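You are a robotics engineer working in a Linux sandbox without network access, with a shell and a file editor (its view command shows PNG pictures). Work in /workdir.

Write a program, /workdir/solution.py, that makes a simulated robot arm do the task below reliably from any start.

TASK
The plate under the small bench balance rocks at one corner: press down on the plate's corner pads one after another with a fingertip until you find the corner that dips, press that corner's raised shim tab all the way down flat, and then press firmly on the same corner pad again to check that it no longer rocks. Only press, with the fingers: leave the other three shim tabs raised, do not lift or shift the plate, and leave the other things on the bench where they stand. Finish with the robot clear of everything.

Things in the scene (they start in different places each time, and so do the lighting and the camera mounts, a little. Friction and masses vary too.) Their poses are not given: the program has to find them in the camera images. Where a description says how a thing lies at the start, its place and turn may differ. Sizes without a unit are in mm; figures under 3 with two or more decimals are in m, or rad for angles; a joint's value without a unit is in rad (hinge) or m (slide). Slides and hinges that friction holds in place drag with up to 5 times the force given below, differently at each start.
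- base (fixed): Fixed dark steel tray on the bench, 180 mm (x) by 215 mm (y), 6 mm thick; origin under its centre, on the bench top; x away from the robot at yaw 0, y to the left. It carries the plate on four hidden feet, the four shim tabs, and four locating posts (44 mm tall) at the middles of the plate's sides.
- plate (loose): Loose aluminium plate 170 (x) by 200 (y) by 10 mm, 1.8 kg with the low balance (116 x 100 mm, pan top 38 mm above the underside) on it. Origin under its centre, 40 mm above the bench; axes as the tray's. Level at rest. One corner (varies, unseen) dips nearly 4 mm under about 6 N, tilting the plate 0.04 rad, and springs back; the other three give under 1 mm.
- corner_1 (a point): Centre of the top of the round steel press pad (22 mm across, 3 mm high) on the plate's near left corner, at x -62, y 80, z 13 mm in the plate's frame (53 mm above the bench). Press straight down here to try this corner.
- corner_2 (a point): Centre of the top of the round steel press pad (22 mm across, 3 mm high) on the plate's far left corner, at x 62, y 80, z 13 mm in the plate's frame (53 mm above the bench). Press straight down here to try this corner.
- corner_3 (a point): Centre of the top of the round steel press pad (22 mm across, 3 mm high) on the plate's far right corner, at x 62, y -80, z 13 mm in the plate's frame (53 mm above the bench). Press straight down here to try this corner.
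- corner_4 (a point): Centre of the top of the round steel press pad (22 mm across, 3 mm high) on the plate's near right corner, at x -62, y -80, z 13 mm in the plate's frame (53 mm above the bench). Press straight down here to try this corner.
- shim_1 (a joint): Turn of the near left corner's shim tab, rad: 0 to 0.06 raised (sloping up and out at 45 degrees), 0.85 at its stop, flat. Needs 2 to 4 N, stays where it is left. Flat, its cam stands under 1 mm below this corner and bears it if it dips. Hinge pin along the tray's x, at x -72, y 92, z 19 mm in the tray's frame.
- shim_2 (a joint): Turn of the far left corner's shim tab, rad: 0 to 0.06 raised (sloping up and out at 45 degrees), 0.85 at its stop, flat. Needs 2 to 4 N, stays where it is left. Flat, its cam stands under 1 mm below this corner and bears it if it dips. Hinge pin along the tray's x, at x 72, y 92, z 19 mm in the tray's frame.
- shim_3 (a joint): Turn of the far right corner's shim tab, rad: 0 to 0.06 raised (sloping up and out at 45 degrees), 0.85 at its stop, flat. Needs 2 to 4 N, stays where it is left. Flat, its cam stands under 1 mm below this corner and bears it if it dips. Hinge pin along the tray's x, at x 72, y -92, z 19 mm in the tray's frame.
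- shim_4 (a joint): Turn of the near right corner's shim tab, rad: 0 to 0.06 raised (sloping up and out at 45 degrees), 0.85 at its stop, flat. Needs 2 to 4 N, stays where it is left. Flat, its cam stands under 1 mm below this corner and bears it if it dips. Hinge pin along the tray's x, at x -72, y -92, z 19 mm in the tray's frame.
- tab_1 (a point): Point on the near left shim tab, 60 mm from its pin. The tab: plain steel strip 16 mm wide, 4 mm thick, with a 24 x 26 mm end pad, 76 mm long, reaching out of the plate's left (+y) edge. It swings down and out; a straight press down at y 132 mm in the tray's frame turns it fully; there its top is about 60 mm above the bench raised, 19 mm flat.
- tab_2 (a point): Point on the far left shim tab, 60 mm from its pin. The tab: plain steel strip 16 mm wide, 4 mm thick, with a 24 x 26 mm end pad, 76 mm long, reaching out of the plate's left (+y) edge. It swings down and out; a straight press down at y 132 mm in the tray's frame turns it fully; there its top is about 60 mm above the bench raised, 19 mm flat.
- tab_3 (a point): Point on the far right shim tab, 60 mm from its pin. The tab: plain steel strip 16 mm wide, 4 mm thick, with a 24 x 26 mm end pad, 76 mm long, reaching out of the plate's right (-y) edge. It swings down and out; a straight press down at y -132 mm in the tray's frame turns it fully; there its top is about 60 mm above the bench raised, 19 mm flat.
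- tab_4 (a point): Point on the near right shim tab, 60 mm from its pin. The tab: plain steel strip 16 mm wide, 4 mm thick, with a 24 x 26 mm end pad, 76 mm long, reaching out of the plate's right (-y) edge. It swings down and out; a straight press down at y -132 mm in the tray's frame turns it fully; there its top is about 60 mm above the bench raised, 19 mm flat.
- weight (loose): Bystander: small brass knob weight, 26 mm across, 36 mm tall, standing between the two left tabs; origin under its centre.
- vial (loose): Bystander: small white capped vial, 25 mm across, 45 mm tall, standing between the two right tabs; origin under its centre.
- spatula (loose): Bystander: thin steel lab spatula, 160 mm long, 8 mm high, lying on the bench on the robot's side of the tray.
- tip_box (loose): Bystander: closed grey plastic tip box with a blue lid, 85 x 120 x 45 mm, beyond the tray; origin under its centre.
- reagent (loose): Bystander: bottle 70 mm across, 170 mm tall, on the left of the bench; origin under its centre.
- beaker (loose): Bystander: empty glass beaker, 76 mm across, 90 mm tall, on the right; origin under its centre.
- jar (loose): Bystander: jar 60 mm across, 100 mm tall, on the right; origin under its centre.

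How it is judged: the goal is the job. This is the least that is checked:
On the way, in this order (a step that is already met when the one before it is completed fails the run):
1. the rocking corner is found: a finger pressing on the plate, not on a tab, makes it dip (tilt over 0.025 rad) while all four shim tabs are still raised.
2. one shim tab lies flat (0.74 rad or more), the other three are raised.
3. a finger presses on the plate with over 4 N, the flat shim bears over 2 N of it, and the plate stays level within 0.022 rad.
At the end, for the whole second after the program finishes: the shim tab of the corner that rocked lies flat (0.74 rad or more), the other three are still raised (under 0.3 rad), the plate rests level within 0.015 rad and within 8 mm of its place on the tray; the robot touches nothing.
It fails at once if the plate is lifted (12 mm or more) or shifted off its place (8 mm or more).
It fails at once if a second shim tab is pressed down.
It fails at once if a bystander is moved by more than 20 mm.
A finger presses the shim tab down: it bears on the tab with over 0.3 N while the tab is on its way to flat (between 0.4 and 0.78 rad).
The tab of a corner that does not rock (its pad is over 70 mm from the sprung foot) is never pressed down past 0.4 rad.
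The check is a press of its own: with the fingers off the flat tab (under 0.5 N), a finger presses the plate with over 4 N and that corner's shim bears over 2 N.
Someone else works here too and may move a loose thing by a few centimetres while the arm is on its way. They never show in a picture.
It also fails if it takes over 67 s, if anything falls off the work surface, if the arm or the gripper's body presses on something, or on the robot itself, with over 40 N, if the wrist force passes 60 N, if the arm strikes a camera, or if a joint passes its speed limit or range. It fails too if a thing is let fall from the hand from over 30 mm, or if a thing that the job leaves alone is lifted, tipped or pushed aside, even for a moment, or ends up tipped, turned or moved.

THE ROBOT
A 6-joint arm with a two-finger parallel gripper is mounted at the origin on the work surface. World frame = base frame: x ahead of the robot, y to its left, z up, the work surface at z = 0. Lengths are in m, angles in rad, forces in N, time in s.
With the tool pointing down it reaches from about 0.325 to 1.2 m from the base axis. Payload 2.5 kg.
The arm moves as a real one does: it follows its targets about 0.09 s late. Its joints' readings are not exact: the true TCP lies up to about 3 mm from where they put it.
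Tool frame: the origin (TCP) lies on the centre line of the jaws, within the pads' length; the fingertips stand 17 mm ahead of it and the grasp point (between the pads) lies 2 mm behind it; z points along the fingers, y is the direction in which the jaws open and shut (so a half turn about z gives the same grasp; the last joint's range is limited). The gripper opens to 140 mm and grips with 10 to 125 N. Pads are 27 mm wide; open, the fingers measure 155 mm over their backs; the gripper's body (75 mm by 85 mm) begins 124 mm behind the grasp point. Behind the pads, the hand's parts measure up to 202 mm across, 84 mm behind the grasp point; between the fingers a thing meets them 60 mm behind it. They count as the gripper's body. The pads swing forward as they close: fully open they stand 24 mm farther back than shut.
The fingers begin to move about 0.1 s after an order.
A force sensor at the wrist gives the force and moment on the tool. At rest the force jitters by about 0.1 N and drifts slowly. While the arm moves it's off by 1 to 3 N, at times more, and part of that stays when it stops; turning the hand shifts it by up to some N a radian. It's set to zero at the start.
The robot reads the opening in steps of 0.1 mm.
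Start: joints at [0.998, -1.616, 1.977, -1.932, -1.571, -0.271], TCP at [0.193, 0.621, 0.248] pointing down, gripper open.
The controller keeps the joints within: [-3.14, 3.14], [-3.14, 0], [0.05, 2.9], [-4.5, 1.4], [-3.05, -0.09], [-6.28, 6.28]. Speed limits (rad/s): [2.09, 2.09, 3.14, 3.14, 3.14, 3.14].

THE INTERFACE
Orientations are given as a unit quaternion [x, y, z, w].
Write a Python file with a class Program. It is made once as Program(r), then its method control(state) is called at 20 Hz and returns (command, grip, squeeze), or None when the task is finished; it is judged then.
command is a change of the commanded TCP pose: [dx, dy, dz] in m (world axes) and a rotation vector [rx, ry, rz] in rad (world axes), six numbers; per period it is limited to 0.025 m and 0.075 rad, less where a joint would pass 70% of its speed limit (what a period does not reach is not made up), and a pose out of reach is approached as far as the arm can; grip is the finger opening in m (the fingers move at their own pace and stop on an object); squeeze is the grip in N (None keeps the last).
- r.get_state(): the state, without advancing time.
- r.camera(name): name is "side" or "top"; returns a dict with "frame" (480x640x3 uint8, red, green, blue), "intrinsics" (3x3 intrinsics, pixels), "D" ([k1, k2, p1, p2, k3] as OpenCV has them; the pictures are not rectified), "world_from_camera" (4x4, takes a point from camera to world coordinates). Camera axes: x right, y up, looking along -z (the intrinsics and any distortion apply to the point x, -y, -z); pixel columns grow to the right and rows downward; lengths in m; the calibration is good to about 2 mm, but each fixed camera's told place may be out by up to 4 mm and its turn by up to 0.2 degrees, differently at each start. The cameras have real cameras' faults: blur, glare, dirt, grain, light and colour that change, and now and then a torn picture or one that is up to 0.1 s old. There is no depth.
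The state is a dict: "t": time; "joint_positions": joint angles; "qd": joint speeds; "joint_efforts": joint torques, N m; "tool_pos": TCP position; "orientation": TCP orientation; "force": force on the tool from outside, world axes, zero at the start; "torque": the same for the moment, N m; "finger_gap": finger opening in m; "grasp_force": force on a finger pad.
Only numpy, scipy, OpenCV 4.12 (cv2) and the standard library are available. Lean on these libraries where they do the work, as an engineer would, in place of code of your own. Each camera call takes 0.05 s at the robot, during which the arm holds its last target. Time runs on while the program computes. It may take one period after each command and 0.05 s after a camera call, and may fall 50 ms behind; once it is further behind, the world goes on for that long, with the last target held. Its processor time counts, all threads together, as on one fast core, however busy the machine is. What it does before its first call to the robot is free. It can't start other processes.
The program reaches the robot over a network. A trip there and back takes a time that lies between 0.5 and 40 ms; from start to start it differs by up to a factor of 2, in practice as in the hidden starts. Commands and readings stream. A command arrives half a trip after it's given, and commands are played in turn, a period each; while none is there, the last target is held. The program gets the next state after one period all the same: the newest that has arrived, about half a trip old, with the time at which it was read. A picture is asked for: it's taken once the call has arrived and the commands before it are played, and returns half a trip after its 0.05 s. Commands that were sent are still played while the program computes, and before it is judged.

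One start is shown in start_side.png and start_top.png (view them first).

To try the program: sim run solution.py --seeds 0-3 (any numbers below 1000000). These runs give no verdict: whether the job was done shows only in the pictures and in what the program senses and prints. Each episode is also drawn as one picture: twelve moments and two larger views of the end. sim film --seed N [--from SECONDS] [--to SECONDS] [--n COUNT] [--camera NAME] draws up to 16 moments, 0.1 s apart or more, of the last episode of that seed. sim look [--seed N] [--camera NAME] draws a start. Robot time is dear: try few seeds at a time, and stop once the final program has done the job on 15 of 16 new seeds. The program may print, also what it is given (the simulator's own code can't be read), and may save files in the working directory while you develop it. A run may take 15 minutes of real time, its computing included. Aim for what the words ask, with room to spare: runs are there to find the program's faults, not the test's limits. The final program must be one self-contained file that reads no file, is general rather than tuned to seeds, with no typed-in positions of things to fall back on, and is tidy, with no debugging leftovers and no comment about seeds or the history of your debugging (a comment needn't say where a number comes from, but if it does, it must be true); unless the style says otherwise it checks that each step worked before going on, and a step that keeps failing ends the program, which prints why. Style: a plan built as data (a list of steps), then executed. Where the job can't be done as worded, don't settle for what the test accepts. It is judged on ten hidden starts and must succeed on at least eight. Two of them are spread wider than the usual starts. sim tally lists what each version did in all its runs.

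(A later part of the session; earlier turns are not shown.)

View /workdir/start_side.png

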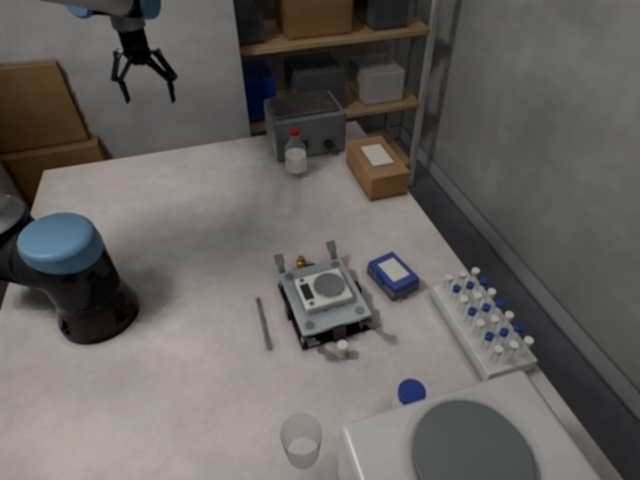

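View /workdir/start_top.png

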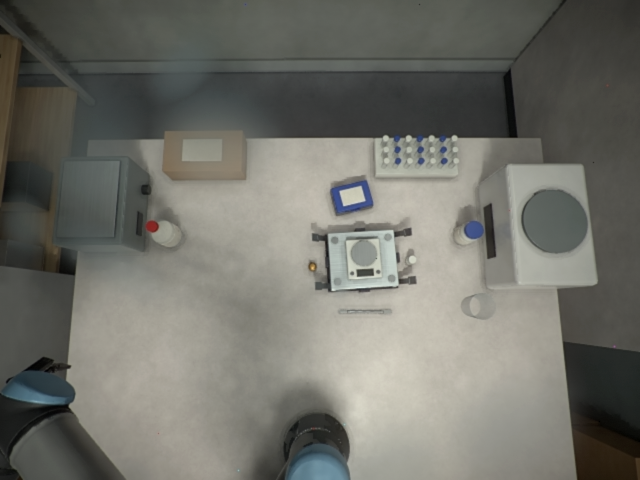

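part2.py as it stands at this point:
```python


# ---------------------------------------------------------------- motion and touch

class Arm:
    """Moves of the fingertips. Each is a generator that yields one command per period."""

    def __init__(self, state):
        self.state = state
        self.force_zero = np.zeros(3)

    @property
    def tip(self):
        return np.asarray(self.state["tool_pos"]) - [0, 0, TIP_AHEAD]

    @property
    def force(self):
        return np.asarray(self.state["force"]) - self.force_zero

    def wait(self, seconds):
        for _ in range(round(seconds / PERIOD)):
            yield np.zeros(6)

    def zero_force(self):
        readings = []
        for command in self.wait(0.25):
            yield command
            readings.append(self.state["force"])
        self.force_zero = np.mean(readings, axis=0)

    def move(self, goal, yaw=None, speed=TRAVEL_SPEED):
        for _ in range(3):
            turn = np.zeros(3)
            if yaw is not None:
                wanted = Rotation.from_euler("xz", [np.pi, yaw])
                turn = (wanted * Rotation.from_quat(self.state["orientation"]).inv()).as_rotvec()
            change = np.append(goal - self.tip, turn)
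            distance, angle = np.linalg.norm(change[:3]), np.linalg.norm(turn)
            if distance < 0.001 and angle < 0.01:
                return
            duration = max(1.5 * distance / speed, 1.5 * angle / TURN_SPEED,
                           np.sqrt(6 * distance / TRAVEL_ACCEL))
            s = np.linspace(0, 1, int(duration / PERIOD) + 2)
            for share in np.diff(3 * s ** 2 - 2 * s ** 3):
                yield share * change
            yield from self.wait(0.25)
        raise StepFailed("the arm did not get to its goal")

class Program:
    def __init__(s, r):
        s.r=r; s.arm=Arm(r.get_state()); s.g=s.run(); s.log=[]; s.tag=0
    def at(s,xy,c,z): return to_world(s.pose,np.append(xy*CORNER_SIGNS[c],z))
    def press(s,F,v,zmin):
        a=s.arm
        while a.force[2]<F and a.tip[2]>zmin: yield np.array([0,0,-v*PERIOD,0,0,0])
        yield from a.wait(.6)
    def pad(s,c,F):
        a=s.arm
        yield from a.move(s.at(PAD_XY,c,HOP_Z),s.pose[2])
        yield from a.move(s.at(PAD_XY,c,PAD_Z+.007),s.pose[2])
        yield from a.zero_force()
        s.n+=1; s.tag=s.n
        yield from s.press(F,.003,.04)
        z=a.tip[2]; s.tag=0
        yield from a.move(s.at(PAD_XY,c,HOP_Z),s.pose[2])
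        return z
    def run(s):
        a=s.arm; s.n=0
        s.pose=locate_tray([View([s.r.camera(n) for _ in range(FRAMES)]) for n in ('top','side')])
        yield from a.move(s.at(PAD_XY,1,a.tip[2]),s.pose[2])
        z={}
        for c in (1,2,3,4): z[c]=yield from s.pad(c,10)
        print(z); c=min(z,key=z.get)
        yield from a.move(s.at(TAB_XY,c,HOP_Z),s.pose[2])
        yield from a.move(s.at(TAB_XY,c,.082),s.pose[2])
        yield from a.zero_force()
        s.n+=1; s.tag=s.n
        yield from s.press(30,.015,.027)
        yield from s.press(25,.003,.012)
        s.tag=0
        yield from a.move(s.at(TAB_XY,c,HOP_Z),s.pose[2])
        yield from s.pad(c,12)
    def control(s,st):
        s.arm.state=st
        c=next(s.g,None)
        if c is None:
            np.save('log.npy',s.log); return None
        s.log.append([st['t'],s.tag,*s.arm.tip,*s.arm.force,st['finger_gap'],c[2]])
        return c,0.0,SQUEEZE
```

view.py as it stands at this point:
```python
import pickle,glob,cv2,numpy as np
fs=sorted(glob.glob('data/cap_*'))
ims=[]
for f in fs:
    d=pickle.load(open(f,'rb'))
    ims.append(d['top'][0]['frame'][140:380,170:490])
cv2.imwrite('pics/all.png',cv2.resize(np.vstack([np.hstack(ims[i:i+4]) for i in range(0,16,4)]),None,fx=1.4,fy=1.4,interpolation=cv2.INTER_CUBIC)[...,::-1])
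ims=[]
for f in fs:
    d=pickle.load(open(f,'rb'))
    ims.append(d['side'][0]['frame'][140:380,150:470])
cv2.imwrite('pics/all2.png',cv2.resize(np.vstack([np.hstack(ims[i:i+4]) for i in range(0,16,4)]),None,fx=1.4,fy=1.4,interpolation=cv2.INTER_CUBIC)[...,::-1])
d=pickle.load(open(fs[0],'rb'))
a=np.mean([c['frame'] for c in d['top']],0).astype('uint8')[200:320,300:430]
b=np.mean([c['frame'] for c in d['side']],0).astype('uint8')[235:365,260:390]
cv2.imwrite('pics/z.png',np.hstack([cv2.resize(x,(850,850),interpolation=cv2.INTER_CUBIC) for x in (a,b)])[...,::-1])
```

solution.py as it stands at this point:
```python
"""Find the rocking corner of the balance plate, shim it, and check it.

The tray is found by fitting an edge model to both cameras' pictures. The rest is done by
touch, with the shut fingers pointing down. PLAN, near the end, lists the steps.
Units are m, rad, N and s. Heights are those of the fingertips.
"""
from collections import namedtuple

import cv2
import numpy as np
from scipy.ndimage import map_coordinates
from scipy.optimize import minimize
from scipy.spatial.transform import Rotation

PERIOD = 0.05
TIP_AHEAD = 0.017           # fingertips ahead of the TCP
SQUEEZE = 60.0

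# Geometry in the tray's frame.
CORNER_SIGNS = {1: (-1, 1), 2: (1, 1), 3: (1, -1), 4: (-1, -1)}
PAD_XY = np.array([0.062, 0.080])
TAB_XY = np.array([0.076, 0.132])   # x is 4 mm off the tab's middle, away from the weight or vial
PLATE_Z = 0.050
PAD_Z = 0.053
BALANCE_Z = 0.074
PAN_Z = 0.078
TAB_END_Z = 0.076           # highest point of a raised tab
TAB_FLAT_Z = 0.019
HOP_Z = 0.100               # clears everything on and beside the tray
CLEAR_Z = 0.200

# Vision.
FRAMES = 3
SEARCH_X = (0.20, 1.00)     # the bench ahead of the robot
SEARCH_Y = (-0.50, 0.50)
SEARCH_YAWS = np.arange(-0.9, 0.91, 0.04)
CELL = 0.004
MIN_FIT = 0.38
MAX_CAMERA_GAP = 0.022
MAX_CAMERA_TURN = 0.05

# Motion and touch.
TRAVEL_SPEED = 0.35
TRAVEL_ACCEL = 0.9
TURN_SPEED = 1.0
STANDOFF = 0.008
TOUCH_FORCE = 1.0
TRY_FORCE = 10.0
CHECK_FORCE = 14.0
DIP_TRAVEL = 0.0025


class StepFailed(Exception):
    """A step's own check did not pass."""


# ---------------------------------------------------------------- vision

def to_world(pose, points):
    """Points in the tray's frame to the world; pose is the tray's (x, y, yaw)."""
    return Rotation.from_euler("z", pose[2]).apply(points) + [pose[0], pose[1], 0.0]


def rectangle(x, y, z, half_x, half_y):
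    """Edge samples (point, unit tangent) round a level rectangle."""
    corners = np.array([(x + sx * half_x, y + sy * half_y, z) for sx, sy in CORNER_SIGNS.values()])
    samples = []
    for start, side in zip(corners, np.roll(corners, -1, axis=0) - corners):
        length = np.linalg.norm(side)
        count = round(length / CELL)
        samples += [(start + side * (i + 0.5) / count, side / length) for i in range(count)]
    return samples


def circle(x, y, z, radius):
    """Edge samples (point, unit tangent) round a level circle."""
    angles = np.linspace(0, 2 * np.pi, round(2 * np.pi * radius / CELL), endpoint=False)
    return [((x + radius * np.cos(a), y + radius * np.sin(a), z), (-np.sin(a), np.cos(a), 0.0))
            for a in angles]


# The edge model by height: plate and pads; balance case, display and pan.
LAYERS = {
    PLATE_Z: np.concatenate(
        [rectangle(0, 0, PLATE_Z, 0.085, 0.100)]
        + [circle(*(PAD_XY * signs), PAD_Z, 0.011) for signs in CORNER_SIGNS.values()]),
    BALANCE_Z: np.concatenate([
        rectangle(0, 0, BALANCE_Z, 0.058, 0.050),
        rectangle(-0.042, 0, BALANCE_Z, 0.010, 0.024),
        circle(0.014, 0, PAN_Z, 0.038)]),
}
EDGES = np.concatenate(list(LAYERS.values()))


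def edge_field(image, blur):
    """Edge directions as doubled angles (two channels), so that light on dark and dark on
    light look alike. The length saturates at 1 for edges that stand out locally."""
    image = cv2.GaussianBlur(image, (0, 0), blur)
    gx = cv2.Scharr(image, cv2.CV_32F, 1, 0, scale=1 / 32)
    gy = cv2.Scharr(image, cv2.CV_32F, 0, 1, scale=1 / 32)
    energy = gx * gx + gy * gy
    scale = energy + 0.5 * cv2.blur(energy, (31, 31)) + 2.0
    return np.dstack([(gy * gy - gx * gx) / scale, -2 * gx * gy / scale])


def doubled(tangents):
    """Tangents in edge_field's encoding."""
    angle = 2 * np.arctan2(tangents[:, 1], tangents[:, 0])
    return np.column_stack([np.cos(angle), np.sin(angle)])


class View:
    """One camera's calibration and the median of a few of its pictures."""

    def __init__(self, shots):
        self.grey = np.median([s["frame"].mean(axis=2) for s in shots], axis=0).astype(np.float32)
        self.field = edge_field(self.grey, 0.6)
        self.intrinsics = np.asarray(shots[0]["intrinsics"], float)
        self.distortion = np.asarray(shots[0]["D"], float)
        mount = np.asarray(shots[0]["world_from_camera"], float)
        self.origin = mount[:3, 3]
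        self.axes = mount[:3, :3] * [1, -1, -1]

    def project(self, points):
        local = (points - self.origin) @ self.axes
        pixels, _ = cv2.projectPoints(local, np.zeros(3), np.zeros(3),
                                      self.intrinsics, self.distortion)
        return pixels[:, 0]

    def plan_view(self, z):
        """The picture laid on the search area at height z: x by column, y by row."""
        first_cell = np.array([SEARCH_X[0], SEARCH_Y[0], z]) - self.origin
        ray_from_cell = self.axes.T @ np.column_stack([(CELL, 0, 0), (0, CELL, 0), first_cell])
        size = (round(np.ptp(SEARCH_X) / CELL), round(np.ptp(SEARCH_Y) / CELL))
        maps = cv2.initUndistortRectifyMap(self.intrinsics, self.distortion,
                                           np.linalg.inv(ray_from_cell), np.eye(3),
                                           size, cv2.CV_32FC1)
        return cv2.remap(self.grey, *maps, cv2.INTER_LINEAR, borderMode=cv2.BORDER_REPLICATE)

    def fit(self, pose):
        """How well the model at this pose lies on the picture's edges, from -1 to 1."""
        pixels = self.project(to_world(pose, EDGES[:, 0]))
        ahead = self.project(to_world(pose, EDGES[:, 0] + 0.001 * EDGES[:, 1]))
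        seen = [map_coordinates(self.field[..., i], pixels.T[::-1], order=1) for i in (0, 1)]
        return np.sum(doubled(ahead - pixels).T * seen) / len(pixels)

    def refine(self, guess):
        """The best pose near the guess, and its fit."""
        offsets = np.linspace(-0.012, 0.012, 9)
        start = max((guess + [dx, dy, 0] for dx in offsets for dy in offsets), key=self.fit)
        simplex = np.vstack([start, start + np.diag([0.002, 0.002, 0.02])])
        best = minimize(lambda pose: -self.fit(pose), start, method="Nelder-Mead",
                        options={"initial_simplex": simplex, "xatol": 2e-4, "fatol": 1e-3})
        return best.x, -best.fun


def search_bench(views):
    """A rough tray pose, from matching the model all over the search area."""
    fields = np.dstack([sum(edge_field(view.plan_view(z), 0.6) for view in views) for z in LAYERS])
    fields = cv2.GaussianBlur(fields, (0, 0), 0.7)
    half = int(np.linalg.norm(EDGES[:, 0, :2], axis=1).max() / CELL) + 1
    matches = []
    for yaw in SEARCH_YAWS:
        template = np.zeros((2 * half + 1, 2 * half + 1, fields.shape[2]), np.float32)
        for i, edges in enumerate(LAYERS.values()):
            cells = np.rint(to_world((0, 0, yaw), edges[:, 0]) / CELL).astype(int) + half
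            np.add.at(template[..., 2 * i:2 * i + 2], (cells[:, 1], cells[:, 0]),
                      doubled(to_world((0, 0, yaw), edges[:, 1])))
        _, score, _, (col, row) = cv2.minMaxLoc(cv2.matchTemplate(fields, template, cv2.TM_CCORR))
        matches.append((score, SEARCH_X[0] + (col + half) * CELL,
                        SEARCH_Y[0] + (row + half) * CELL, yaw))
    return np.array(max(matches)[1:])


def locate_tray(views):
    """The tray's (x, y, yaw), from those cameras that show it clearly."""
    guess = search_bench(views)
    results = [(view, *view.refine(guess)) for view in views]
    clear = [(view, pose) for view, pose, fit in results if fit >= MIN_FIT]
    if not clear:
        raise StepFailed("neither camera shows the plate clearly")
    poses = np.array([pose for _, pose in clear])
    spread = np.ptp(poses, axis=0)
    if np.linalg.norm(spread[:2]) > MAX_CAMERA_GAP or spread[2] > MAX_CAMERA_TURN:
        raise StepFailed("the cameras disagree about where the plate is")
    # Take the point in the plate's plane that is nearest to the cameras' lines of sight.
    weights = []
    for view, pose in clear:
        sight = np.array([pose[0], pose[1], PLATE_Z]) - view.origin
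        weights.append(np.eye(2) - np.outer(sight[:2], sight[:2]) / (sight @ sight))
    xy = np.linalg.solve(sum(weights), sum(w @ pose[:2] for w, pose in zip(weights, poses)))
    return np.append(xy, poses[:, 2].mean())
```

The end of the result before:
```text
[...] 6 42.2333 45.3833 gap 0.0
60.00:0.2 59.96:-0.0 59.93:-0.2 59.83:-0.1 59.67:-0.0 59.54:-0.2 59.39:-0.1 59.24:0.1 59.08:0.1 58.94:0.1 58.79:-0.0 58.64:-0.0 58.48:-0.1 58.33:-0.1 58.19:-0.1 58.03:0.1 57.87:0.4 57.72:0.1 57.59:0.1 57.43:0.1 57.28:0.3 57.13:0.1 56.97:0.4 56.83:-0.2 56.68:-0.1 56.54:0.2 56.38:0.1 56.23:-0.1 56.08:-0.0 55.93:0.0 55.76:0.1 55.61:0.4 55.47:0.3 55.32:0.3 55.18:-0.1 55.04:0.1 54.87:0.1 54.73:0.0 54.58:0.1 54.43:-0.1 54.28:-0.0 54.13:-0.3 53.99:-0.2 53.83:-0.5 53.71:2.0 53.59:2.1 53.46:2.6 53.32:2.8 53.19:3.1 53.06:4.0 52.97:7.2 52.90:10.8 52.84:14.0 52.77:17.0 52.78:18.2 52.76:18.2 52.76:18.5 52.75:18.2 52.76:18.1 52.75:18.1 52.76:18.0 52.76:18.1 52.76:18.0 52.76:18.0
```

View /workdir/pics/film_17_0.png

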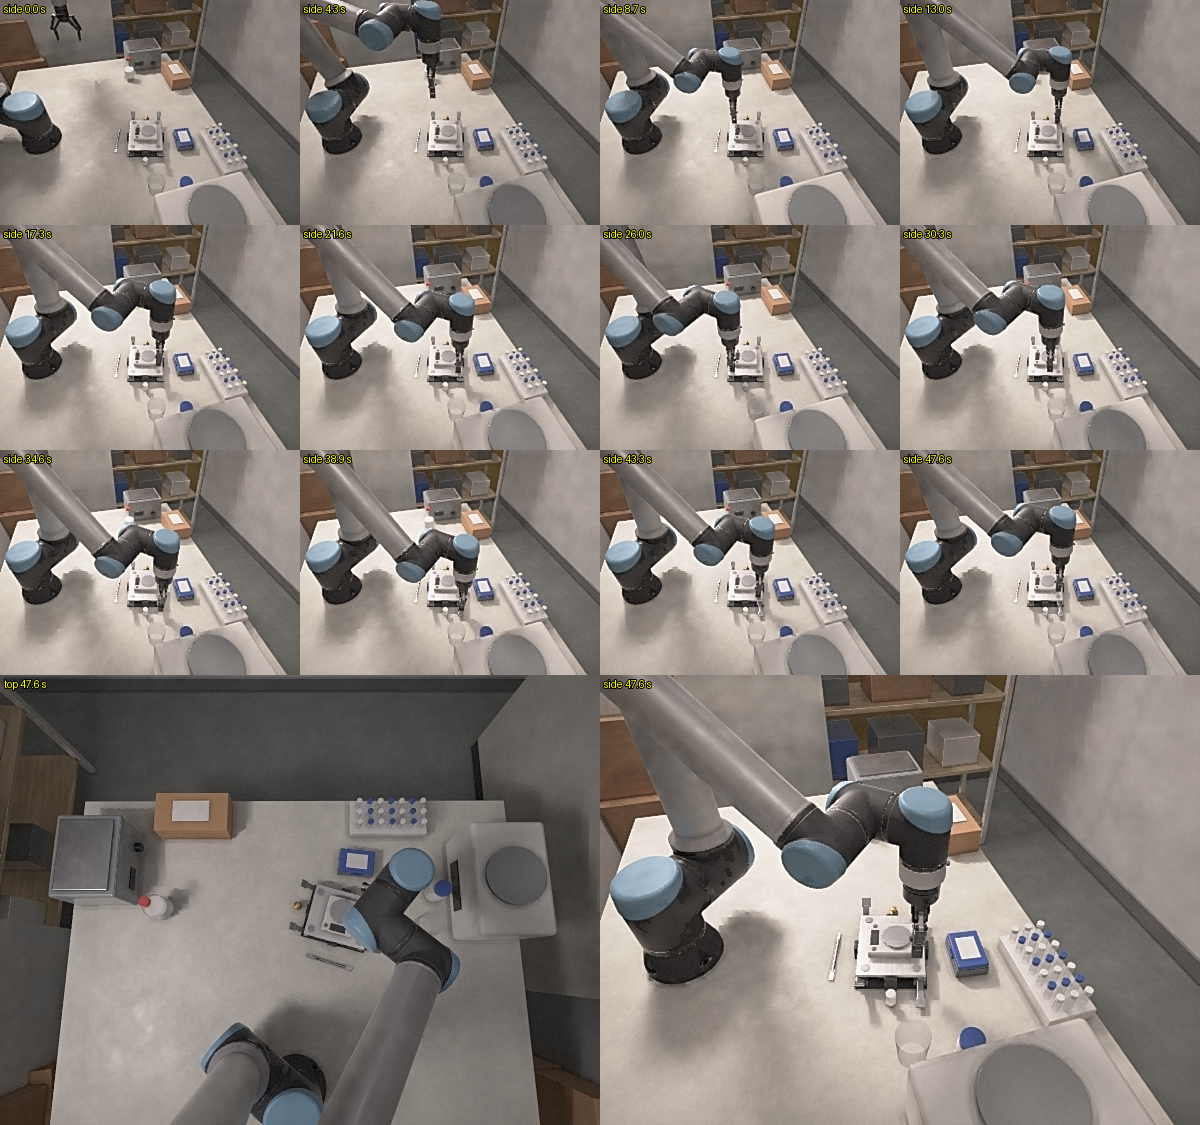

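```bash
cd /workdir; python3 - <<'E'
import numpy as np
L=np.load('log.npy'); l=L[(L[:,1]==0)&(L[:,4]>.058)]
print('free-motion force max',np.abs(l[:,5:8]).max(0))
s=open('part1.py').read()
a=s.index('# Geometry in'); b=s.index('class StepFailed')
s=s[:a]+'''# Geometry in the tray's frame. Points are for corner 2; CORNER_SIGNS mirrors them.
CORNER_SIGNS = {1: (-1, 1), 2: (1, 1), 3: (1, -1), 4: (-1, -1)}
PAD_XY = np.array([0.062, 0.080])
PLATE_Z = 0.050
PAD_Z = 0.053
BALANCE_Z = 0.074
PAN_Z = 0.078
TAB_FLAT_Z = 0.019
HOP_Z = 0.100               # clears the balance and the raised tabs
CLEAR_Z = 0.230             # clears the tallest loose thing
# The stroke on a tab meets it well short of its end, where friction could lock it, and
# follows it outward. It runs a little off the tab's middle, away from the weight or vial.
TAB_STROKE = [(0.075, 0.117, 0.078), (0.075, 0.134, 0.035), (0.075, 0.134, 0.024)]

# Vision.
CAMERAS = ("top", "side")
FRAMES = 3
SEARCH_X = (0.20, 1.00)     # the bench ahead of the robot
SEARCH_Y = (-0.50, 0.50)
SEARCH_YAWS = np.arange(-0.9, 0.91, 0.04)
CELL = 0.004
MIN_FIT = 0.38
MAX_CAMERA_GAP = 0.025
MAX_CAMERA_TURN = 0.06

# Motion.
TRAVEL_SPEED = 0.40
TRAVEL_ACCEL = 1.0
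TURN_SPEED = 1.0
TAB_SPEED = 0.015
PRESS_SPEED = 0.0025
SETTLE_TIME = 0.25

# Touch.
FIRST_STANDOFF = 0.007      # a press starts this far above the pad while its height is unfelt
STANDOFF = 0.004
PRESS_DEPTH = 0.010         # a press gives up this far below the pad
TOUCH_FORCE = 1.5
TRY_FORCE = 9.0
CHECK_FORCE = 12.0
BUMP_FORCE = 15.0
TAB_STOP_FORCE = 6.0        # rise beyond what the tab's drag explains
TAB_MAX_FORCE = 40.0
TAB_TOLERANCE = 0.0025
ROCKING_GIVE = 0.0023       # between a borne corner's 1 mm and a rocking one's 4 mm

TRIES = 3


'''+s[b:]
s+='''

# ---------------------------------------------------------------- motion and touch

class Arm:
    """Moves of the fingertips. Each is a generator that yields one command per period."""

    def __init__(self, state):
        self.state = state
        self.force_zero = np.zeros(3)

    @property
    def tip(self):
        return np.asarray(self.state["tool_pos"]) - [0, 0, TIP_AHEAD]

    @property
    def force(self):
        return np.asarray(self.state["force"]) - self.force_zero

    def settle(self):
        """Hold still for a moment; returns the mean force."""
        forces = []
        for _ in range(round(SETTLE_TIME / PERIOD)):
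            yield np.zeros(6)
            forces.append(self.force)
        return np.mean(forces, axis=0)

    def zero_force(self):
        offset = yield from self.settle()
        self.force_zero += offset

    def offset_to(self, goal, yaw):
        """The shift and turn still to go; a yaw of None keeps the hand's orientation."""
        turn = np.zeros(3)
        if yaw is not None:
            wanted = Rotation.from_euler("xz", [np.pi, yaw])
            turn = (wanted * Rotation.from_quat(self.state["orientation"]).inv()).as_rotvec()
        return goal - self.tip, turn

    def move(self, goal, yaw=None):
        """A smooth straight move through free space."""
        force_limit = np.linalg.norm(self.force) + BUMP_FORCE
        shift, turn = self.offset_to(goal, yaw)
        for _ in range(TRIES):
            distance = np.linalg.norm(shift)
            duration = max(1.5 * distance / TRAVEL_SPEED, np.sqrt(6 * distance / TRAVEL_ACCEL),
                           1.5 * np.linalg.norm(turn) / TURN_SPEED)
            s = np.linspace(0, 1, int(duration / PERIOD) + 2)
            for share in np.diff(3 * s ** 2 - 2 * s ** 3):
                yield share * np.append(shift, turn)
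                if np.linalg.norm(self.force) > force_limit:
                    raise StepFailed("the hand met something on its way")
            yield from self.settle()
            shift, turn = self.offset_to(goal, yaw)
            if np.linalg.norm(shift) < 0.0015 and np.linalg.norm(turn) < 0.01:
                return
        raise StepFailed("the arm did not get to its goal")

    def rise(self, z):
        """Go straight up to at least this height."""
        if self.tip[2] < z:
            yield from self.move(np.append(self.tip[:2], z))

    def push(self, goal, speed, force_limit):
        """Push toward the goal until there, or until the upward force reaches the limit.
        Returns the heights and upward forces on the way, and whether it met the limit."""
        shift = goal - self.tip
        periods = int(np.linalg.norm(shift) / (speed * PERIOD)) + 1
        heights, forces = [self.tip[2]], [self.force[2]]
        for _ in range(periods):
            yield np.append(shift / periods, np.zeros(3))
            heights.append(self.tip[2])
            forces.append(self.force[2])
            stopped = forces[-1] >= force_limit or np.linalg.norm(self.force) >= MAX_FORCE
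            if stopped:
                break
        yield from self.settle()
        return np.array(heights), np.array(forces), stopped


# ---------------------------------------------------------------- the job

class Job:
    """The steps of the job and what they have found out. A step is a generator of commands
    that raises StepFailed when its check does not pass."""

    def __init__(self, robot):
        self.robot = robot
        self.arm = Arm(robot.get_state())
        self.tray = None
        self.height_error = None    # the pads' height as the arm feels it, less PAD_Z
        self.rocking = None

    def at(self, corner, x, y, z):
        """A point given for corner 2, mirrored to this corner, in the arm's coordinates."""
        sx, sy = CORNER_SIGNS[corner]
        return to_world(self.tray, [sx * x, sy * y, z + (self.height_error or 0.0)])

    def approach(self, corner, x, y, z):
        """Hop over to a point and come down to it, ready to feel."""
        yield from self.arm.move(self.at(corner, x, y, HOP_Z), self.tray[2])
        yield from self.arm.move(self.at(corner, x, y, z), self.tray[2])
        yield from self.arm.zero_force()

    def press_pad(self, corner, force):
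        """Press a corner's pad and let go; returns how far it gave."""
        standoff = FIRST_STANDOFF if self.height_error is None else STANDOFF
        yield from self.approach(corner, *PAD_XY, PAD_Z + standoff)
        heights, forces, stopped = yield from self.arm.push(
            self.at(corner, *PAD_XY, PAD_Z - PRESS_DEPTH), PRESS_SPEED, force)
        held = (yield from self.arm.settle())[2]
        if not stopped or held < 0.7 * force:
            raise StepFailed(f"pad {corner} did not bear the press")
        free = heights[forces < TOUCH_FORCE]
        if free.size == 0 or np.ptp(free) < 0.0015:
            raise StepFailed(f"there was a force before the fingers reached pad {corner}")
        self.height_error = free[-1] - PAD_Z
        give = free[-1] - heights[-1]
        print(f"corner {corner} gives {give * 1000:.1f} mm under {held:.0f} N")
        yield from self.arm.rise(HOP_Z)
        return give

    def find_tray(self):
        yield from self.arm.settle()
        shots = [[self.robot.camera(name) for name in CAMERAS] for _ in range(FRAMES)]
        self.tray = locate_tray([View(series) for series in zip(*shots)])
        print("tray at x {:.3f}, y {:.3f}, yaw {:.2f}".format(*self.tray))

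    def go_over_tray(self):
        yield from self.arm.move(self.at(1, *PAD_XY, CLEAR_Z), self.tray[2])
        if self.arm.state["finger_gap"] > 0.002:
            raise StepFailed("the fingers are not shut")

    def try_corner(self, corner):
        give = yield from self.press_pad(corner, TRY_FORCE)
        if give > ROCKING_GIVE:
            self.rocking = corner

    def flatten_tab(self):
        if self.rocking is None:
            raise StepFailed("no corner dipped, so there is no tab to press")
        arm, corner = self.arm, self.rocking
        yield from self.approach(corner, *TAB_STROKE[0])
        for point in TAB_STROKE[1:]:
            _, forces, stopped = yield from arm.push(self.at(corner, *point), TAB_SPEED, MAX_FORCE)
            if stopped:
                raise StepFailed(f"tab {corner} is blocked")
        # The drag grows by up to a half as the load passes to the fingertips' inner edge.
        drag = np.median(forces)
        flat = self.at(corner, *TAB_STROKE[-1][:2], TAB_FLAT_Z)
        _, _, stopped = yield from arm.push(flat - [0, 0, 2 * TAB_TOLERANCE], PRESS_SPEED,
                                            1.5 * drag + TAB_STOP_FORCE)
        height = arm.tip[2] - flat[2]
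        if not stopped or abs(height) > TAB_TOLERANCE:
            raise StepFailed(f"the press on tab {corner} ended {height * 1000:+.1f} mm from flat")
        print(f"tab {corner} is at its stop, {height * 1000:+.1f} mm from its nominal flat height")
        yield from arm.rise(HOP_Z)

    def check_corner(self):
        give = yield from self.press_pad(self.rocking, CHECK_FORCE)
        if give > ROCKING_GIVE:
            raise StepFailed(f"corner {self.rocking} still rocks")

    def withdraw(self):
        yield from self.arm.rise(CLEAR_Z)

    def corner_found(self):
        return self.rocking is not None


Step = namedtuple("Step", "name action args skip_if", defaults=((), None))

PLAN = [
    Step("find the tray", Job.find_tray),
    Step("go over the tray with the fingers shut", Job.go_over_tray),
    Step("try corner 1", Job.try_corner, (1,)),
    Step("try corner 2", Job.try_corner, (2,), skip_if=Job.corner_found),
    Step("try corner 3", Job.try_corner, (3,), skip_if=Job.corner_found),
    Step("try corner 4", Job.try_corner, (4,), skip_if=Job.corner_found),
    Step("press the rocking corner's tab flat", Job.flatten_tab),
    Step("check that the corner no longer rocks", Job.check_corner),
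    Step("withdraw", Job.withdraw),
]


def attempt(step, job):
    """Run a step, lifting the fingers after each failure; returns whether it worked."""
    for _ in range(TRIES):
        try:
            yield from step.action(job, *step.args)
            return True
        except StepFailed as reason:
            print(f"'{step.name}' failed: {reason}")
        yield from job.arm.rise(HOP_Z)
    return False


def execute(plan, job):
    """Run the plan's steps in turn; one that keeps failing ends the run."""
    try:
        for step in plan:
            if step.skip_if and step.skip_if(job):
                continue
            if not (yield from attempt(step, job)):
                print(f"giving up: '{step.name}' failed {TRIES} times")
                yield from job.withdraw()
                return
        print(f"done: corner {job.rocking} is shimmed and no longer rocks")
    except StepFailed as reason:
        print(f"giving up: could not back away, {reason}")


class Program:
    def __init__(self, r):
        self.job = Job(r)
        self.commands = execute(PLAN, self.job)

    def control(self, state):
        self.job.arm.state = state
        command = next(self.commands, None)
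        return None if command is None else (command, 0.0, SQUEEZE)
'''
s=s.replace("TAB_MAX_FORCE = 40.0\n","").replace("BUMP_FORCE = 15.0\n","BUMP_FORCE = 15.0\nMAX_FORCE = 42.0\n")
open('solution.py','w').write(s)
E
cat > logtail.py <<'E'

_P=Program
class Program(_P):
    def control(s,st):
        out=_P.control(s,st)
        if not hasattr(s,'log'): s.log=[]; s.after=None
        s.log.append([st['t'],*s.job.arm.tip,*s.job.arm.force,st['finger_gap']])
        if out is None:
            if s.after is None:
                print('finished at',st['t'],'height error',s.job.height_error)
                s.after=s.job.arm.move(np.array([.2,.6,.25]))
            c=next(s.after,None)
            if c is not None: return c,0.,None
            import pickle,time
            pickle.dump(dict(log=np.array(s.log),tray=s.job.tray,c=s.job.rocking,he=s.job.height_error,**{n:[s.job.robot.camera(n) for _ in range(3)] for n in CAMERAS}),open('data/end_%d.pkl'%time.time_ns(),'wb'))
        return out
E
cat solution.py logtail.py > dev.py; sim run dev.py --seeds 1-4
```

```text
free-motion force max [3.88478551 3.1953897  2.92322138]
seed 1: ran (30.8 s, 0.45 s of it while the program computed)
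  peaks (forces smoothed over 0.04 s; joint_speed as a share of its limit): {'wrist_N': 27.28, 'joint_speed': 0.4}
  printed:
    tray at x 0.530, y 0.122, yaw 0.25
    corner 1 gives 3.7 mm under 14 N
    tab 1 is at its stop, -0.2 mm from its nominal flat height
    corner 1 gives 0.9 mm under 20 N
    done: corner 1 is shimmed and no longer rocks
    finished at 26.9917 height error 0.0006214498252265152
seed 2: ran (38.15 s, 0.4 s of it while the program computed)
  peaks (forces smoothed over 0.04 s; joint_speed as a share of its limit): {'wrist_N': 25.89, 'joint_speed': 0.43}
  printed:
    tray at x 0.530, y -0.045, yaw -0.23
    corner 1 gives 0.1 mm under 16 N
    corner 2 gives 3.9 mm under 13 N
    tab 2 is at its stop, -0.2 mm from its nominal flat height
    corner 2 gives 0.9 mm under 16 N
    done: corner 2 is shimmed and no longer rocks
    finished at 33.4917 height error 0.0007641358445356974
seed 3: ran (43.88 s, 0.45 s of it while the program computed)
  peaks (forces smoothed over 0.04 s; joint_speed as a share of its limit): {'wrist_N': 18.17, 'joint_speed': 0.41}
  printed:
    tray at x 0.590, y -0.045, yaw 0.05
    corner 1 gives 0.1 mm under 14 N
    corner 2 gives 0.2 mm under 13 N
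    corner 3 gives 4.0 mm under 13 N
    tab 3 is at its stop, -0.2 mm from its nominal flat height
    corner 3 gives 1.0 mm under 16 N
    done: corner 3 is shimmed and no longer rocks
    finished at 38.6833 height error 0.0008958890065153199
seed 4: ran (36.93 s, 0.4 s of it while the program computed)
  peaks (forces smoothed over 0.04 s; joint_speed as a share of its limit): {'wrist_N': 19.2, 'joint_speed': 0.35}
  printed:
    tray at x 0.522, y 0.074, yaw -0.24
    corner 1 gives 0.2 mm under 16 N
    corner 2 gives 3.8 mm under 12 N
    tab 2 is at its stop, +0.3 mm from its nominal flat height
    corner 2 gives 0.9 mm under 16 N
    done: corner 2 is shimmed and no longer rocks
    finished at 32.6333 height error 0.0007637196144804556
seed 1 drawn, picture: /workdir/pics/film_21_1.png
seed 2 drawn, picture: /workdir/pics/film_21_2.png
seed 3 drawn, picture: /workdir/pics/film_21_3.png
seed 4 drawn, picture: /workdir/pics/film_21_4.png
4 run
```

```bash
cd /workdir; cat > endview.py <<'E'
import pickle,glob,cv2,numpy as np
from solution import *
caps=[pickle.load(open(f,'rb')) for f in sorted(glob.glob('data/cap_*'))]
cp=np.array([locate_tray([View(d[c][:3]) for c in CAMERAS]) for d in caps])
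rows=[]
for f in sorted(glob.glob('data/end_*')):
    d=pickle.load(open(f,'rb')); d0=caps[np.abs(cp-d['tray']).sum(1).argmin()]; row=[]
    for c in CAMERAS:
        for e in (d0,d):
            o=(View(e[c]).project(to_world(d['tray'],np.array([[0,0,.04]])))[0]-75).astype(int)
            im=np.median([s['frame'] for s in e[c]],0).astype('u1')
            row.append(cv2.resize(im[o[1]:o[1]+150,o[0]:o[0]+150],None,fx=3,fy=3,interpolation=cv2.INTER_CUBIC))
    cv2.putText(row[1],'c%d'%d['c'],(5,30),0,1,(255,0,0),2)
    rows.append(np.hstack(row))
    L=d['log']; loc=Rotation.from_euler('z',-d['tray'][2]).apply(L[:,1:4]-[*d['tray'][:2],0]); F=Rotation.from_euler('z',-d['tray'][2]).apply(L[:,4:7])
    m=(abs(loc[:,1])>.11)&(loc[:,2]<.07)
    print(d['c'],d['tray'].round(3),' '.join('%.0f:%.0f/%.0f'%(p[2]*1e3,q[2],q[1]) for p,q in zip(loc[m][::3],F[m][::3])))
cv2.imwrite('pics/z.png',np.vstack(rows)[...,::-1])
E
python3 endview.py; sim film --seed 1 --from 6 --to 25 --n 12 --camera side
```

View /workdir/pics/z.png

```text
1 [0.53  0.122 0.246] 70:-0/-0 67:-0/-0 65:-0/-0 63:-0/-0 61:-0/0 59:9/-0 58:9/0 56:11/3 53:9/2 51:9/1 49:10/2 47:10/3 45:9/2 43:9/4 41:10/4 39:9/5 37:8/5 36:8/4 36:8/5 34:8/5 32:8/5 30:8/6 28:8/6 25:8/6 25:8/6 25:7/6 24:7/6 24:7/6 24:7/7 23:7/7 23:7/8 22:7/7 22:7/7 22:8/6 21:9/6 21:9/5 21:9/5 20:9/5 20:9/5 20:15/5 19:24/5 19:26/5 20:11/5 28:-1/-2 50:-1/-0
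2 [ 0.522  0.074 -0.239] 70:-1/0 68:-0/-0 66:-0/-0 64:0/-0 61:-0/-0 59:0/-0 57:0/0 55:6/-0 53:6/0 51:6/0 49:6/1 47:6/1 45:6/1 43:6/2 41:6/2 39:6/2 37:5/3 36:6/3 36:6/4 34:6/2 32:6/3 30:5/4 28:5/5 26:5/4 25:5/4 25:5/4 24:5/4 24:5/5 24:5/4 23:5/4 23:5/4 23:5/5 22:5/4 22:6/4 22:6/3 21:6/3 21:6/3 20:6/3 20:13/2 20:19/1 20:19/1 21:-2/1 35:-2/0 59:-0/-0
3 [ 0.59  -0.045  0.05 ] 70:0/-0 68:-0/0 66:-0/0 64:5/0 62:5/-0 60:6/-1 58:6/-0 56:5/-1 54:6/-0 52:5/-1 50:6/-1 48:6/-2 45:5/-2 43:5/-2 41:5/-3 39:4/-3 37:4/-2 36:5/-2 36:5/-3 34:5/-4 32:4/-3 30:5/-4 28:4/-5 26:5/-4 25:4/-3 25:4/-3 25:4/-4 24:4/-4 24:4/-4 24:4/-4 23:4/-4 23:4/-4 22:4/-3 22:5/-3 22:6/-2 21:5/-3 21:5/-3 21:5/-3 20:6/-3 20:9/-2 20:15/-1 20:16/-0 20:4/-2 29:-2/1 50:-1/2
2 [ 0.53  -0.045 -0.229] 70:-0/-0 68:-1/-0 66:-1/-0 64:-0/-0 61:-0/-0 60:9/-1 58:10/0 56:10/-0 54:12/3 52:11/2 50:10/3 48:11/3 46:11/4 44:11/5 41:10/5 39:10/5 37:10/5 37:9/4 36:10/5 34:10/5 32:10/6 30:9/5 28:9/6 26:9/7 25:9/7 25:9/7 25:9/7 24:9/8 24:9/8 23:8/7 23:9/7 23:9/7 22:9/8 22:9/7 22:10/6 21:11/6 21:11/5 21:11/5 20:11/6 20:11/6 20:19/5 20:25/4 20:25/4 21:-1/-0 34:-2/-1 58:-0/0
picture: /workdir/pics/part_0_1.png
```

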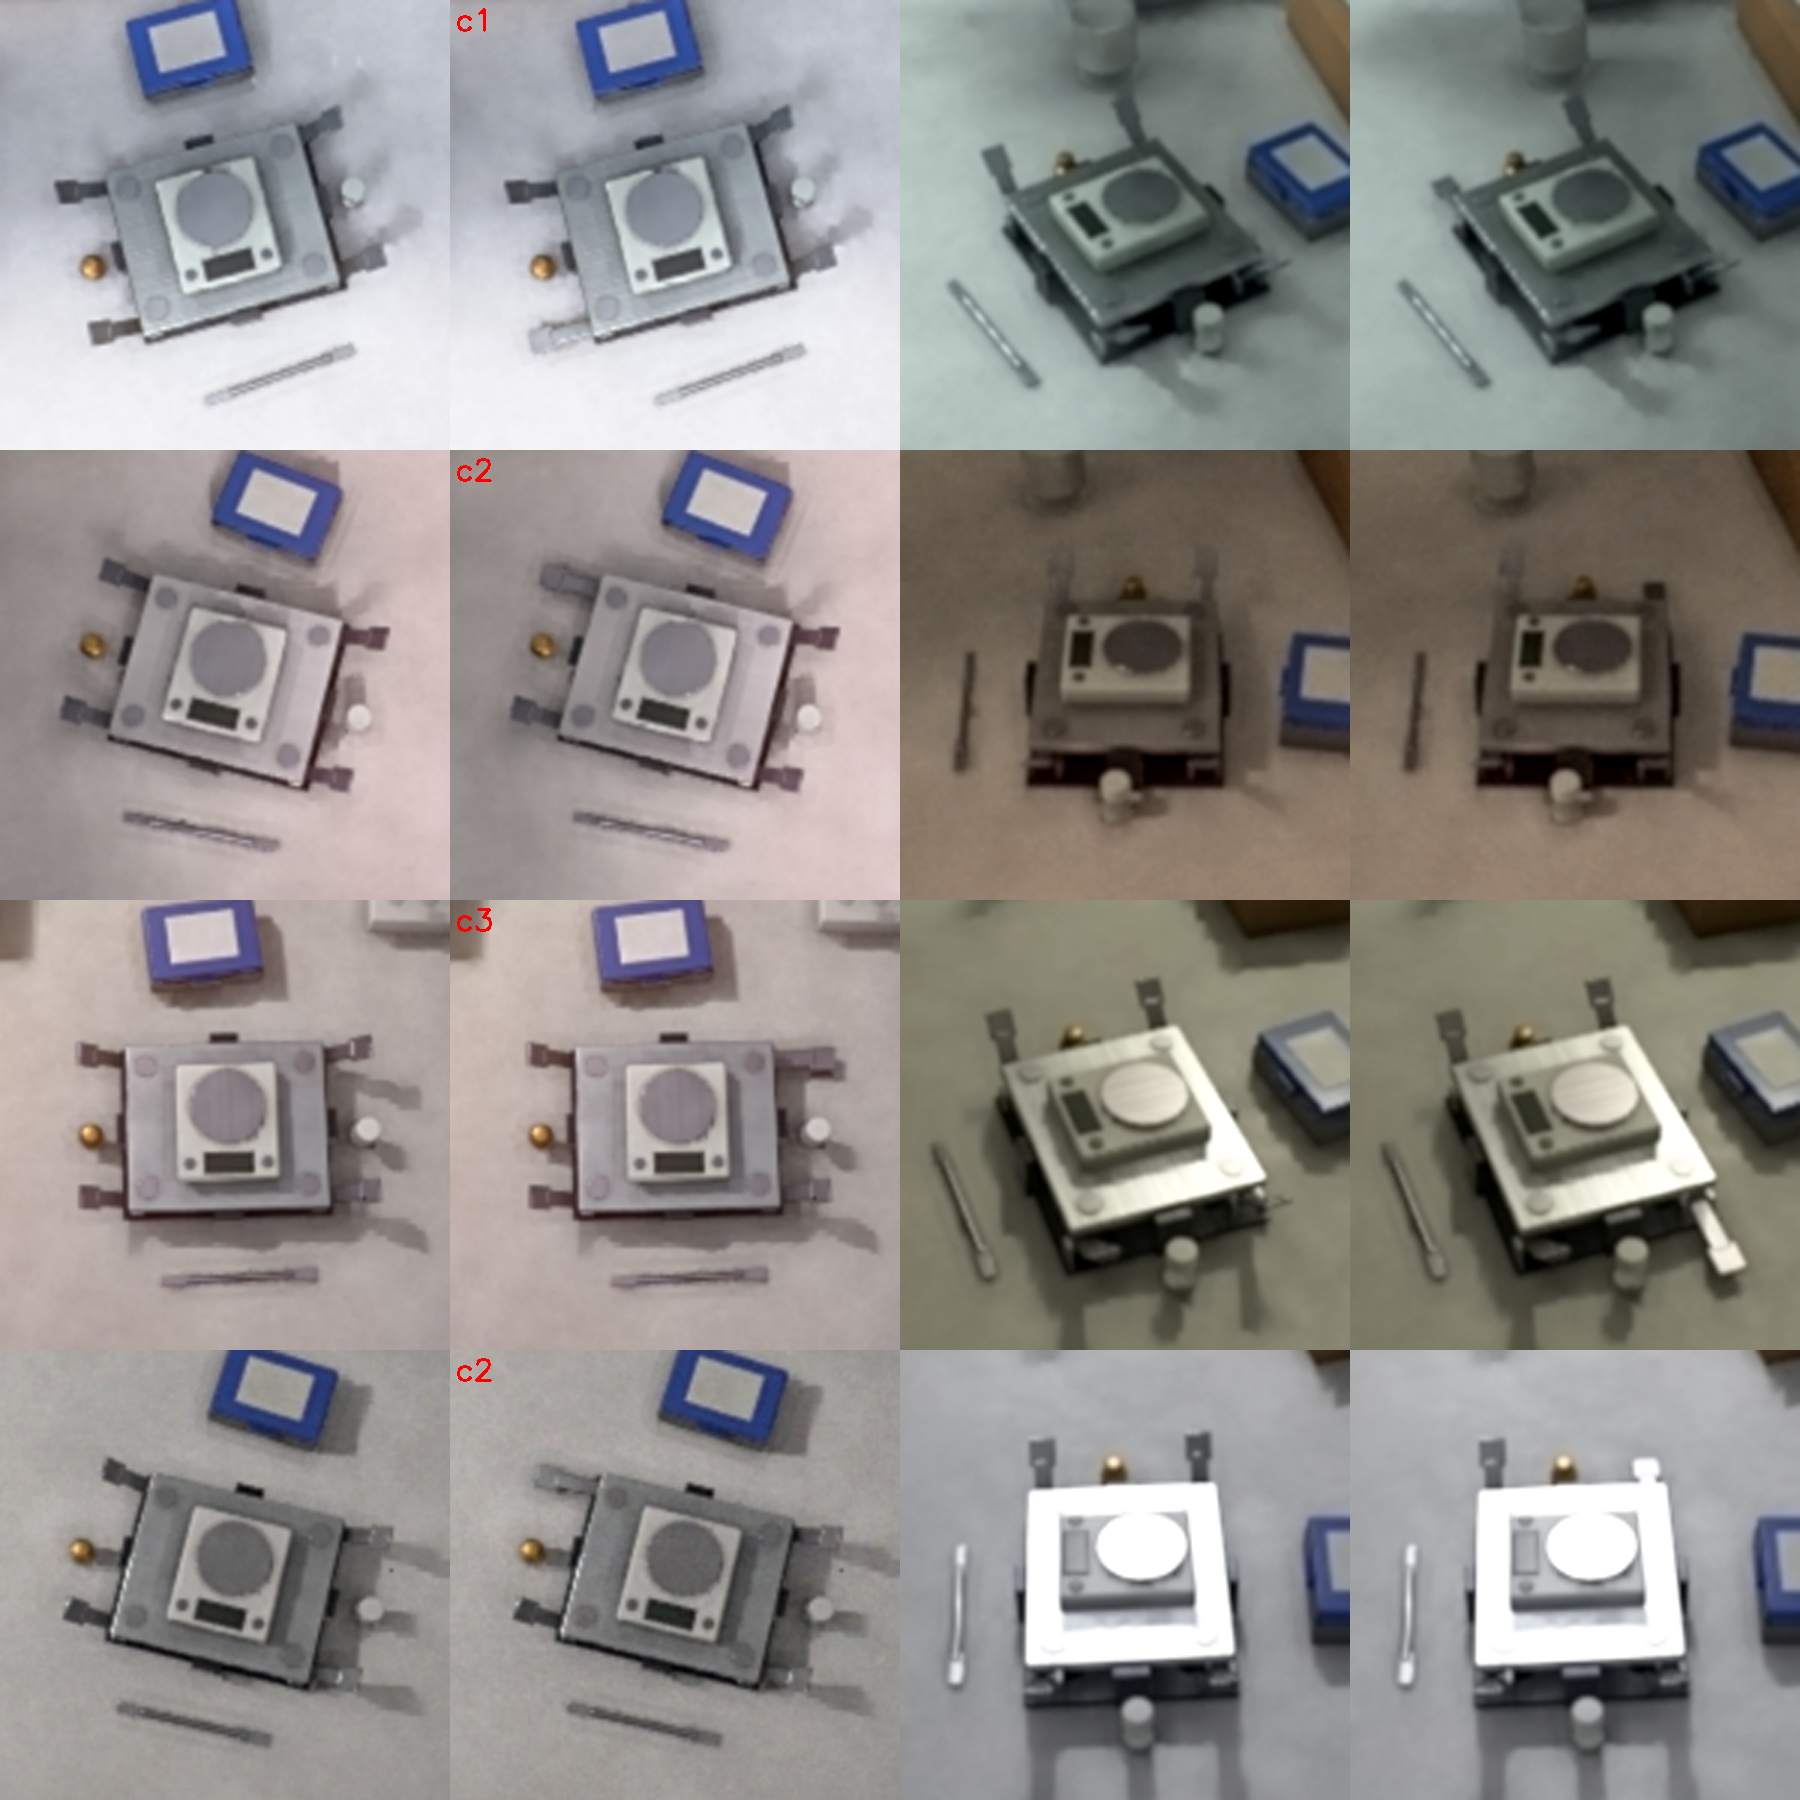

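```bash
cd /workdir; python3 - <<'E'
s=open('solution.py').read()
def rep(a,b):
    global s
    assert s.count(a)==1,a
    s=s.replace(a,b)
rep('''        # The drag grows by up to a half as the load passes to the fingertips' inner edge.
        drag = np.median(forces)
''','''        # Near flat the load passes to the fingertips' inner edge, and the shorter lever can
        # add up to a half to the drag. Each new try presses harder than the last.
        self.tab_force = max(self.tab_force, 1.5 * np.median(forces)) + TAB_STOP_FORCE
''')
rep("1.5 * drag + TAB_STOP_FORCE)","self.tab_force)")
rep("        self.rocking = None\n","        self.rocking = None\n        self.tab_force = 0.0        # the force at which the tab counts as on its stop\n")
rep('''np.ptp(free) < 0.0015:
''','''np.ptp(free) < 0.0015:
            self.height_error = None
''')
open('solution.py','w').write(s)
E
sim run solution.py --seeds 100-107
```

```text
seed 100: ran (40.34 s, 0.41 s of it while the program computed)
  peaks (forces smoothed over 0.04 s; joint_speed as a share of its limit): {'wrist_N': 20.31, 'joint_speed': 0.39}
  printed:
    tray at x 0.564, y 0.006, yaw -0.26
    corner 1 gives 0.1 mm under 13 N
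    corner 2 gives 0.2 mm under 12 N
    corner 3 gives 4.2 mm under 12 N
    tab 3 is at its stop, -0.6 mm from its nominal flat height
    corner 3 gives 1.0 mm under 16 N
    done: corner 3 is shimmed and no longer rocks
seed 101: ran (40.37 s, 0.39 s of it while the program computed)
  peaks (forces smoothed over 0.04 s; joint_speed as a share of its limit): {'wrist_N': 24.7, 'joint_speed': 0.44}
  printed:
    tray at x 0.522, y -0.026, yaw 0.05
    corner 1 gives 0.2 mm under 18 N
    corner 2 gives 0.2 mm under 15 N
    corner 3 gives 4.0 mm under 13 N
    tab 3 is at its stop, -0.4 mm from its nominal flat height
    corner 3 gives 0.9 mm under 16 N
    done: corner 3 is shimmed and no longer rocks
seed 102: ran (44.59 s, 0.4 s of it while the program computed)
  peaks (forces smoothed over 0.04 s; joint_speed as a share of its limit): {'wrist_N': 20.95, 'joint_speed': 0.43}
  printed:
    tray at x 0.505, y 0.003, yaw -0.11
    corner 1 gives 0.1 mm under 16 N
    corner 2 gives 0.1 mm under 16 N
    corner 3 gives 0.2 mm under 16 N
    corner 4 gives 3.8 mm under 14 N
    tab 4 is at its stop, -0.1 mm from its nominal flat height
    corner 4 gives 0.9 mm under 18 N
    done: corner 4 is shimmed and no longer rocks
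seed 103: ran (45.39 s, 0.4 s of it while the program computed)
  peaks (forces smoothed over 0.04 s; joint_speed as a share of its limit): {'wrist_N': 28.03, 'joint_speed': 0.41}
  printed:
    tray at x 0.591, y 0.008, yaw 0.20
    corner 1 gives 0.2 mm under 17 N
    corner 2 gives 0.1 mm under 14 N
    corner 3 gives 0.1 mm under 13 N
    corner 4 gives 3.8 mm under 14 N
    tab 4 is at its stop, -0.0 mm from its nominal flat height
    corner 4 gives 0.9 mm under 18 N
    done: corner 4 is shimmed and no longer rocks
seed 104: ran (29.17 s, 0.42 s of it while the program computed)
  peaks (forces smoothed over 0.04 s; joint_speed as a share of its limit): {'wrist_N': 31.08, 'joint_speed': 0.41}
  printed:
    tray at x 0.538, y -0.007, yaw -0.21
    corner 1 gives 3.7 mm under 13 N
    tab 1 is at its stop, -0.2 mm from its nominal flat height
    corner 1 gives 0.9 mm under 19 N
    done: corner 1 is shimmed and no longer rocks
seed 105: ran (28.76 s, 0.38 s of it while the program computed)
  peaks (forces smoothed over 0.04 s; joint_speed as a share of its limit): {'wrist_N': 23.54, 'joint_speed': 0.38}
  printed:
    tray at x 0.615, y -0.006, yaw -0.00
    corner 1 gives 3.8 mm under 13 N
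    tab 1 is at its stop, -0.2 mm from its nominal flat height
    corner 1 gives 0.9 mm under 17 N
    done: corner 1 is shimmed and no longer rocks
seed 106: ran (45.83 s, 0.38 s of it while the program computed)
  peaks (forces smoothed over 0.04 s; joint_speed as a share of its limit): {'wrist_N': 25.79, 'joint_speed': 0.4}
  printed:
    tray at x 0.622, y -0.047, yaw -0.03
    corner 1 gives 0.1 mm under 14 N
    corner 2 gives 0.2 mm under 14 N
    corner 3 gives 0.2 mm under 14 N
    corner 4 gives 3.9 mm under 14 N
    tab 4 is at its stop, -0.5 mm from its nominal flat height
    corner 4 gives 1.0 mm under 18 N
    done: corner 4 is shimmed and no longer rocks
seed 107: ran (40.32 s, 0.38 s of it while the program computed)
  peaks (forces smoothed over 0.04 s; joint_speed as a share of its limit): {'wrist_N': 19.94, 'joint_speed': 0.44}
  printed:
    tray at x 0.528, y -0.022, yaw 0.13
    corner 1 gives 0.2 mm under 17 N
    corner 2 gives 0.2 mm under 15 N
    corner 3 gives 4.0 mm under 12 N
    tab 3 is at its stop, -0.4 mm from its nominal flat height
    corner 3 gives 1.0 mm under 16 N
    done: corner 3 is shimmed and no longer rocks
seed 100 drawn, picture: /workdir/pics/film_29_100.png
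seed 101 drawn, picture: /workdir/pics/film_29_101.png
seed 102 drawn, picture: /workdir/pics/film_29_102.png
seed 103 drawn, picture: /workdir/pics/film_29_103.png
seed 104 drawn, picture: /workdir/pics/film_29_104.png
seed 105 drawn, picture: /workdir/pics/film_29_105.png
seed 106 drawn, picture: /workdir/pics/film_29_106.png
seed 107 drawn, picture: /workdir/pics/film_29_107.png
8 run
```

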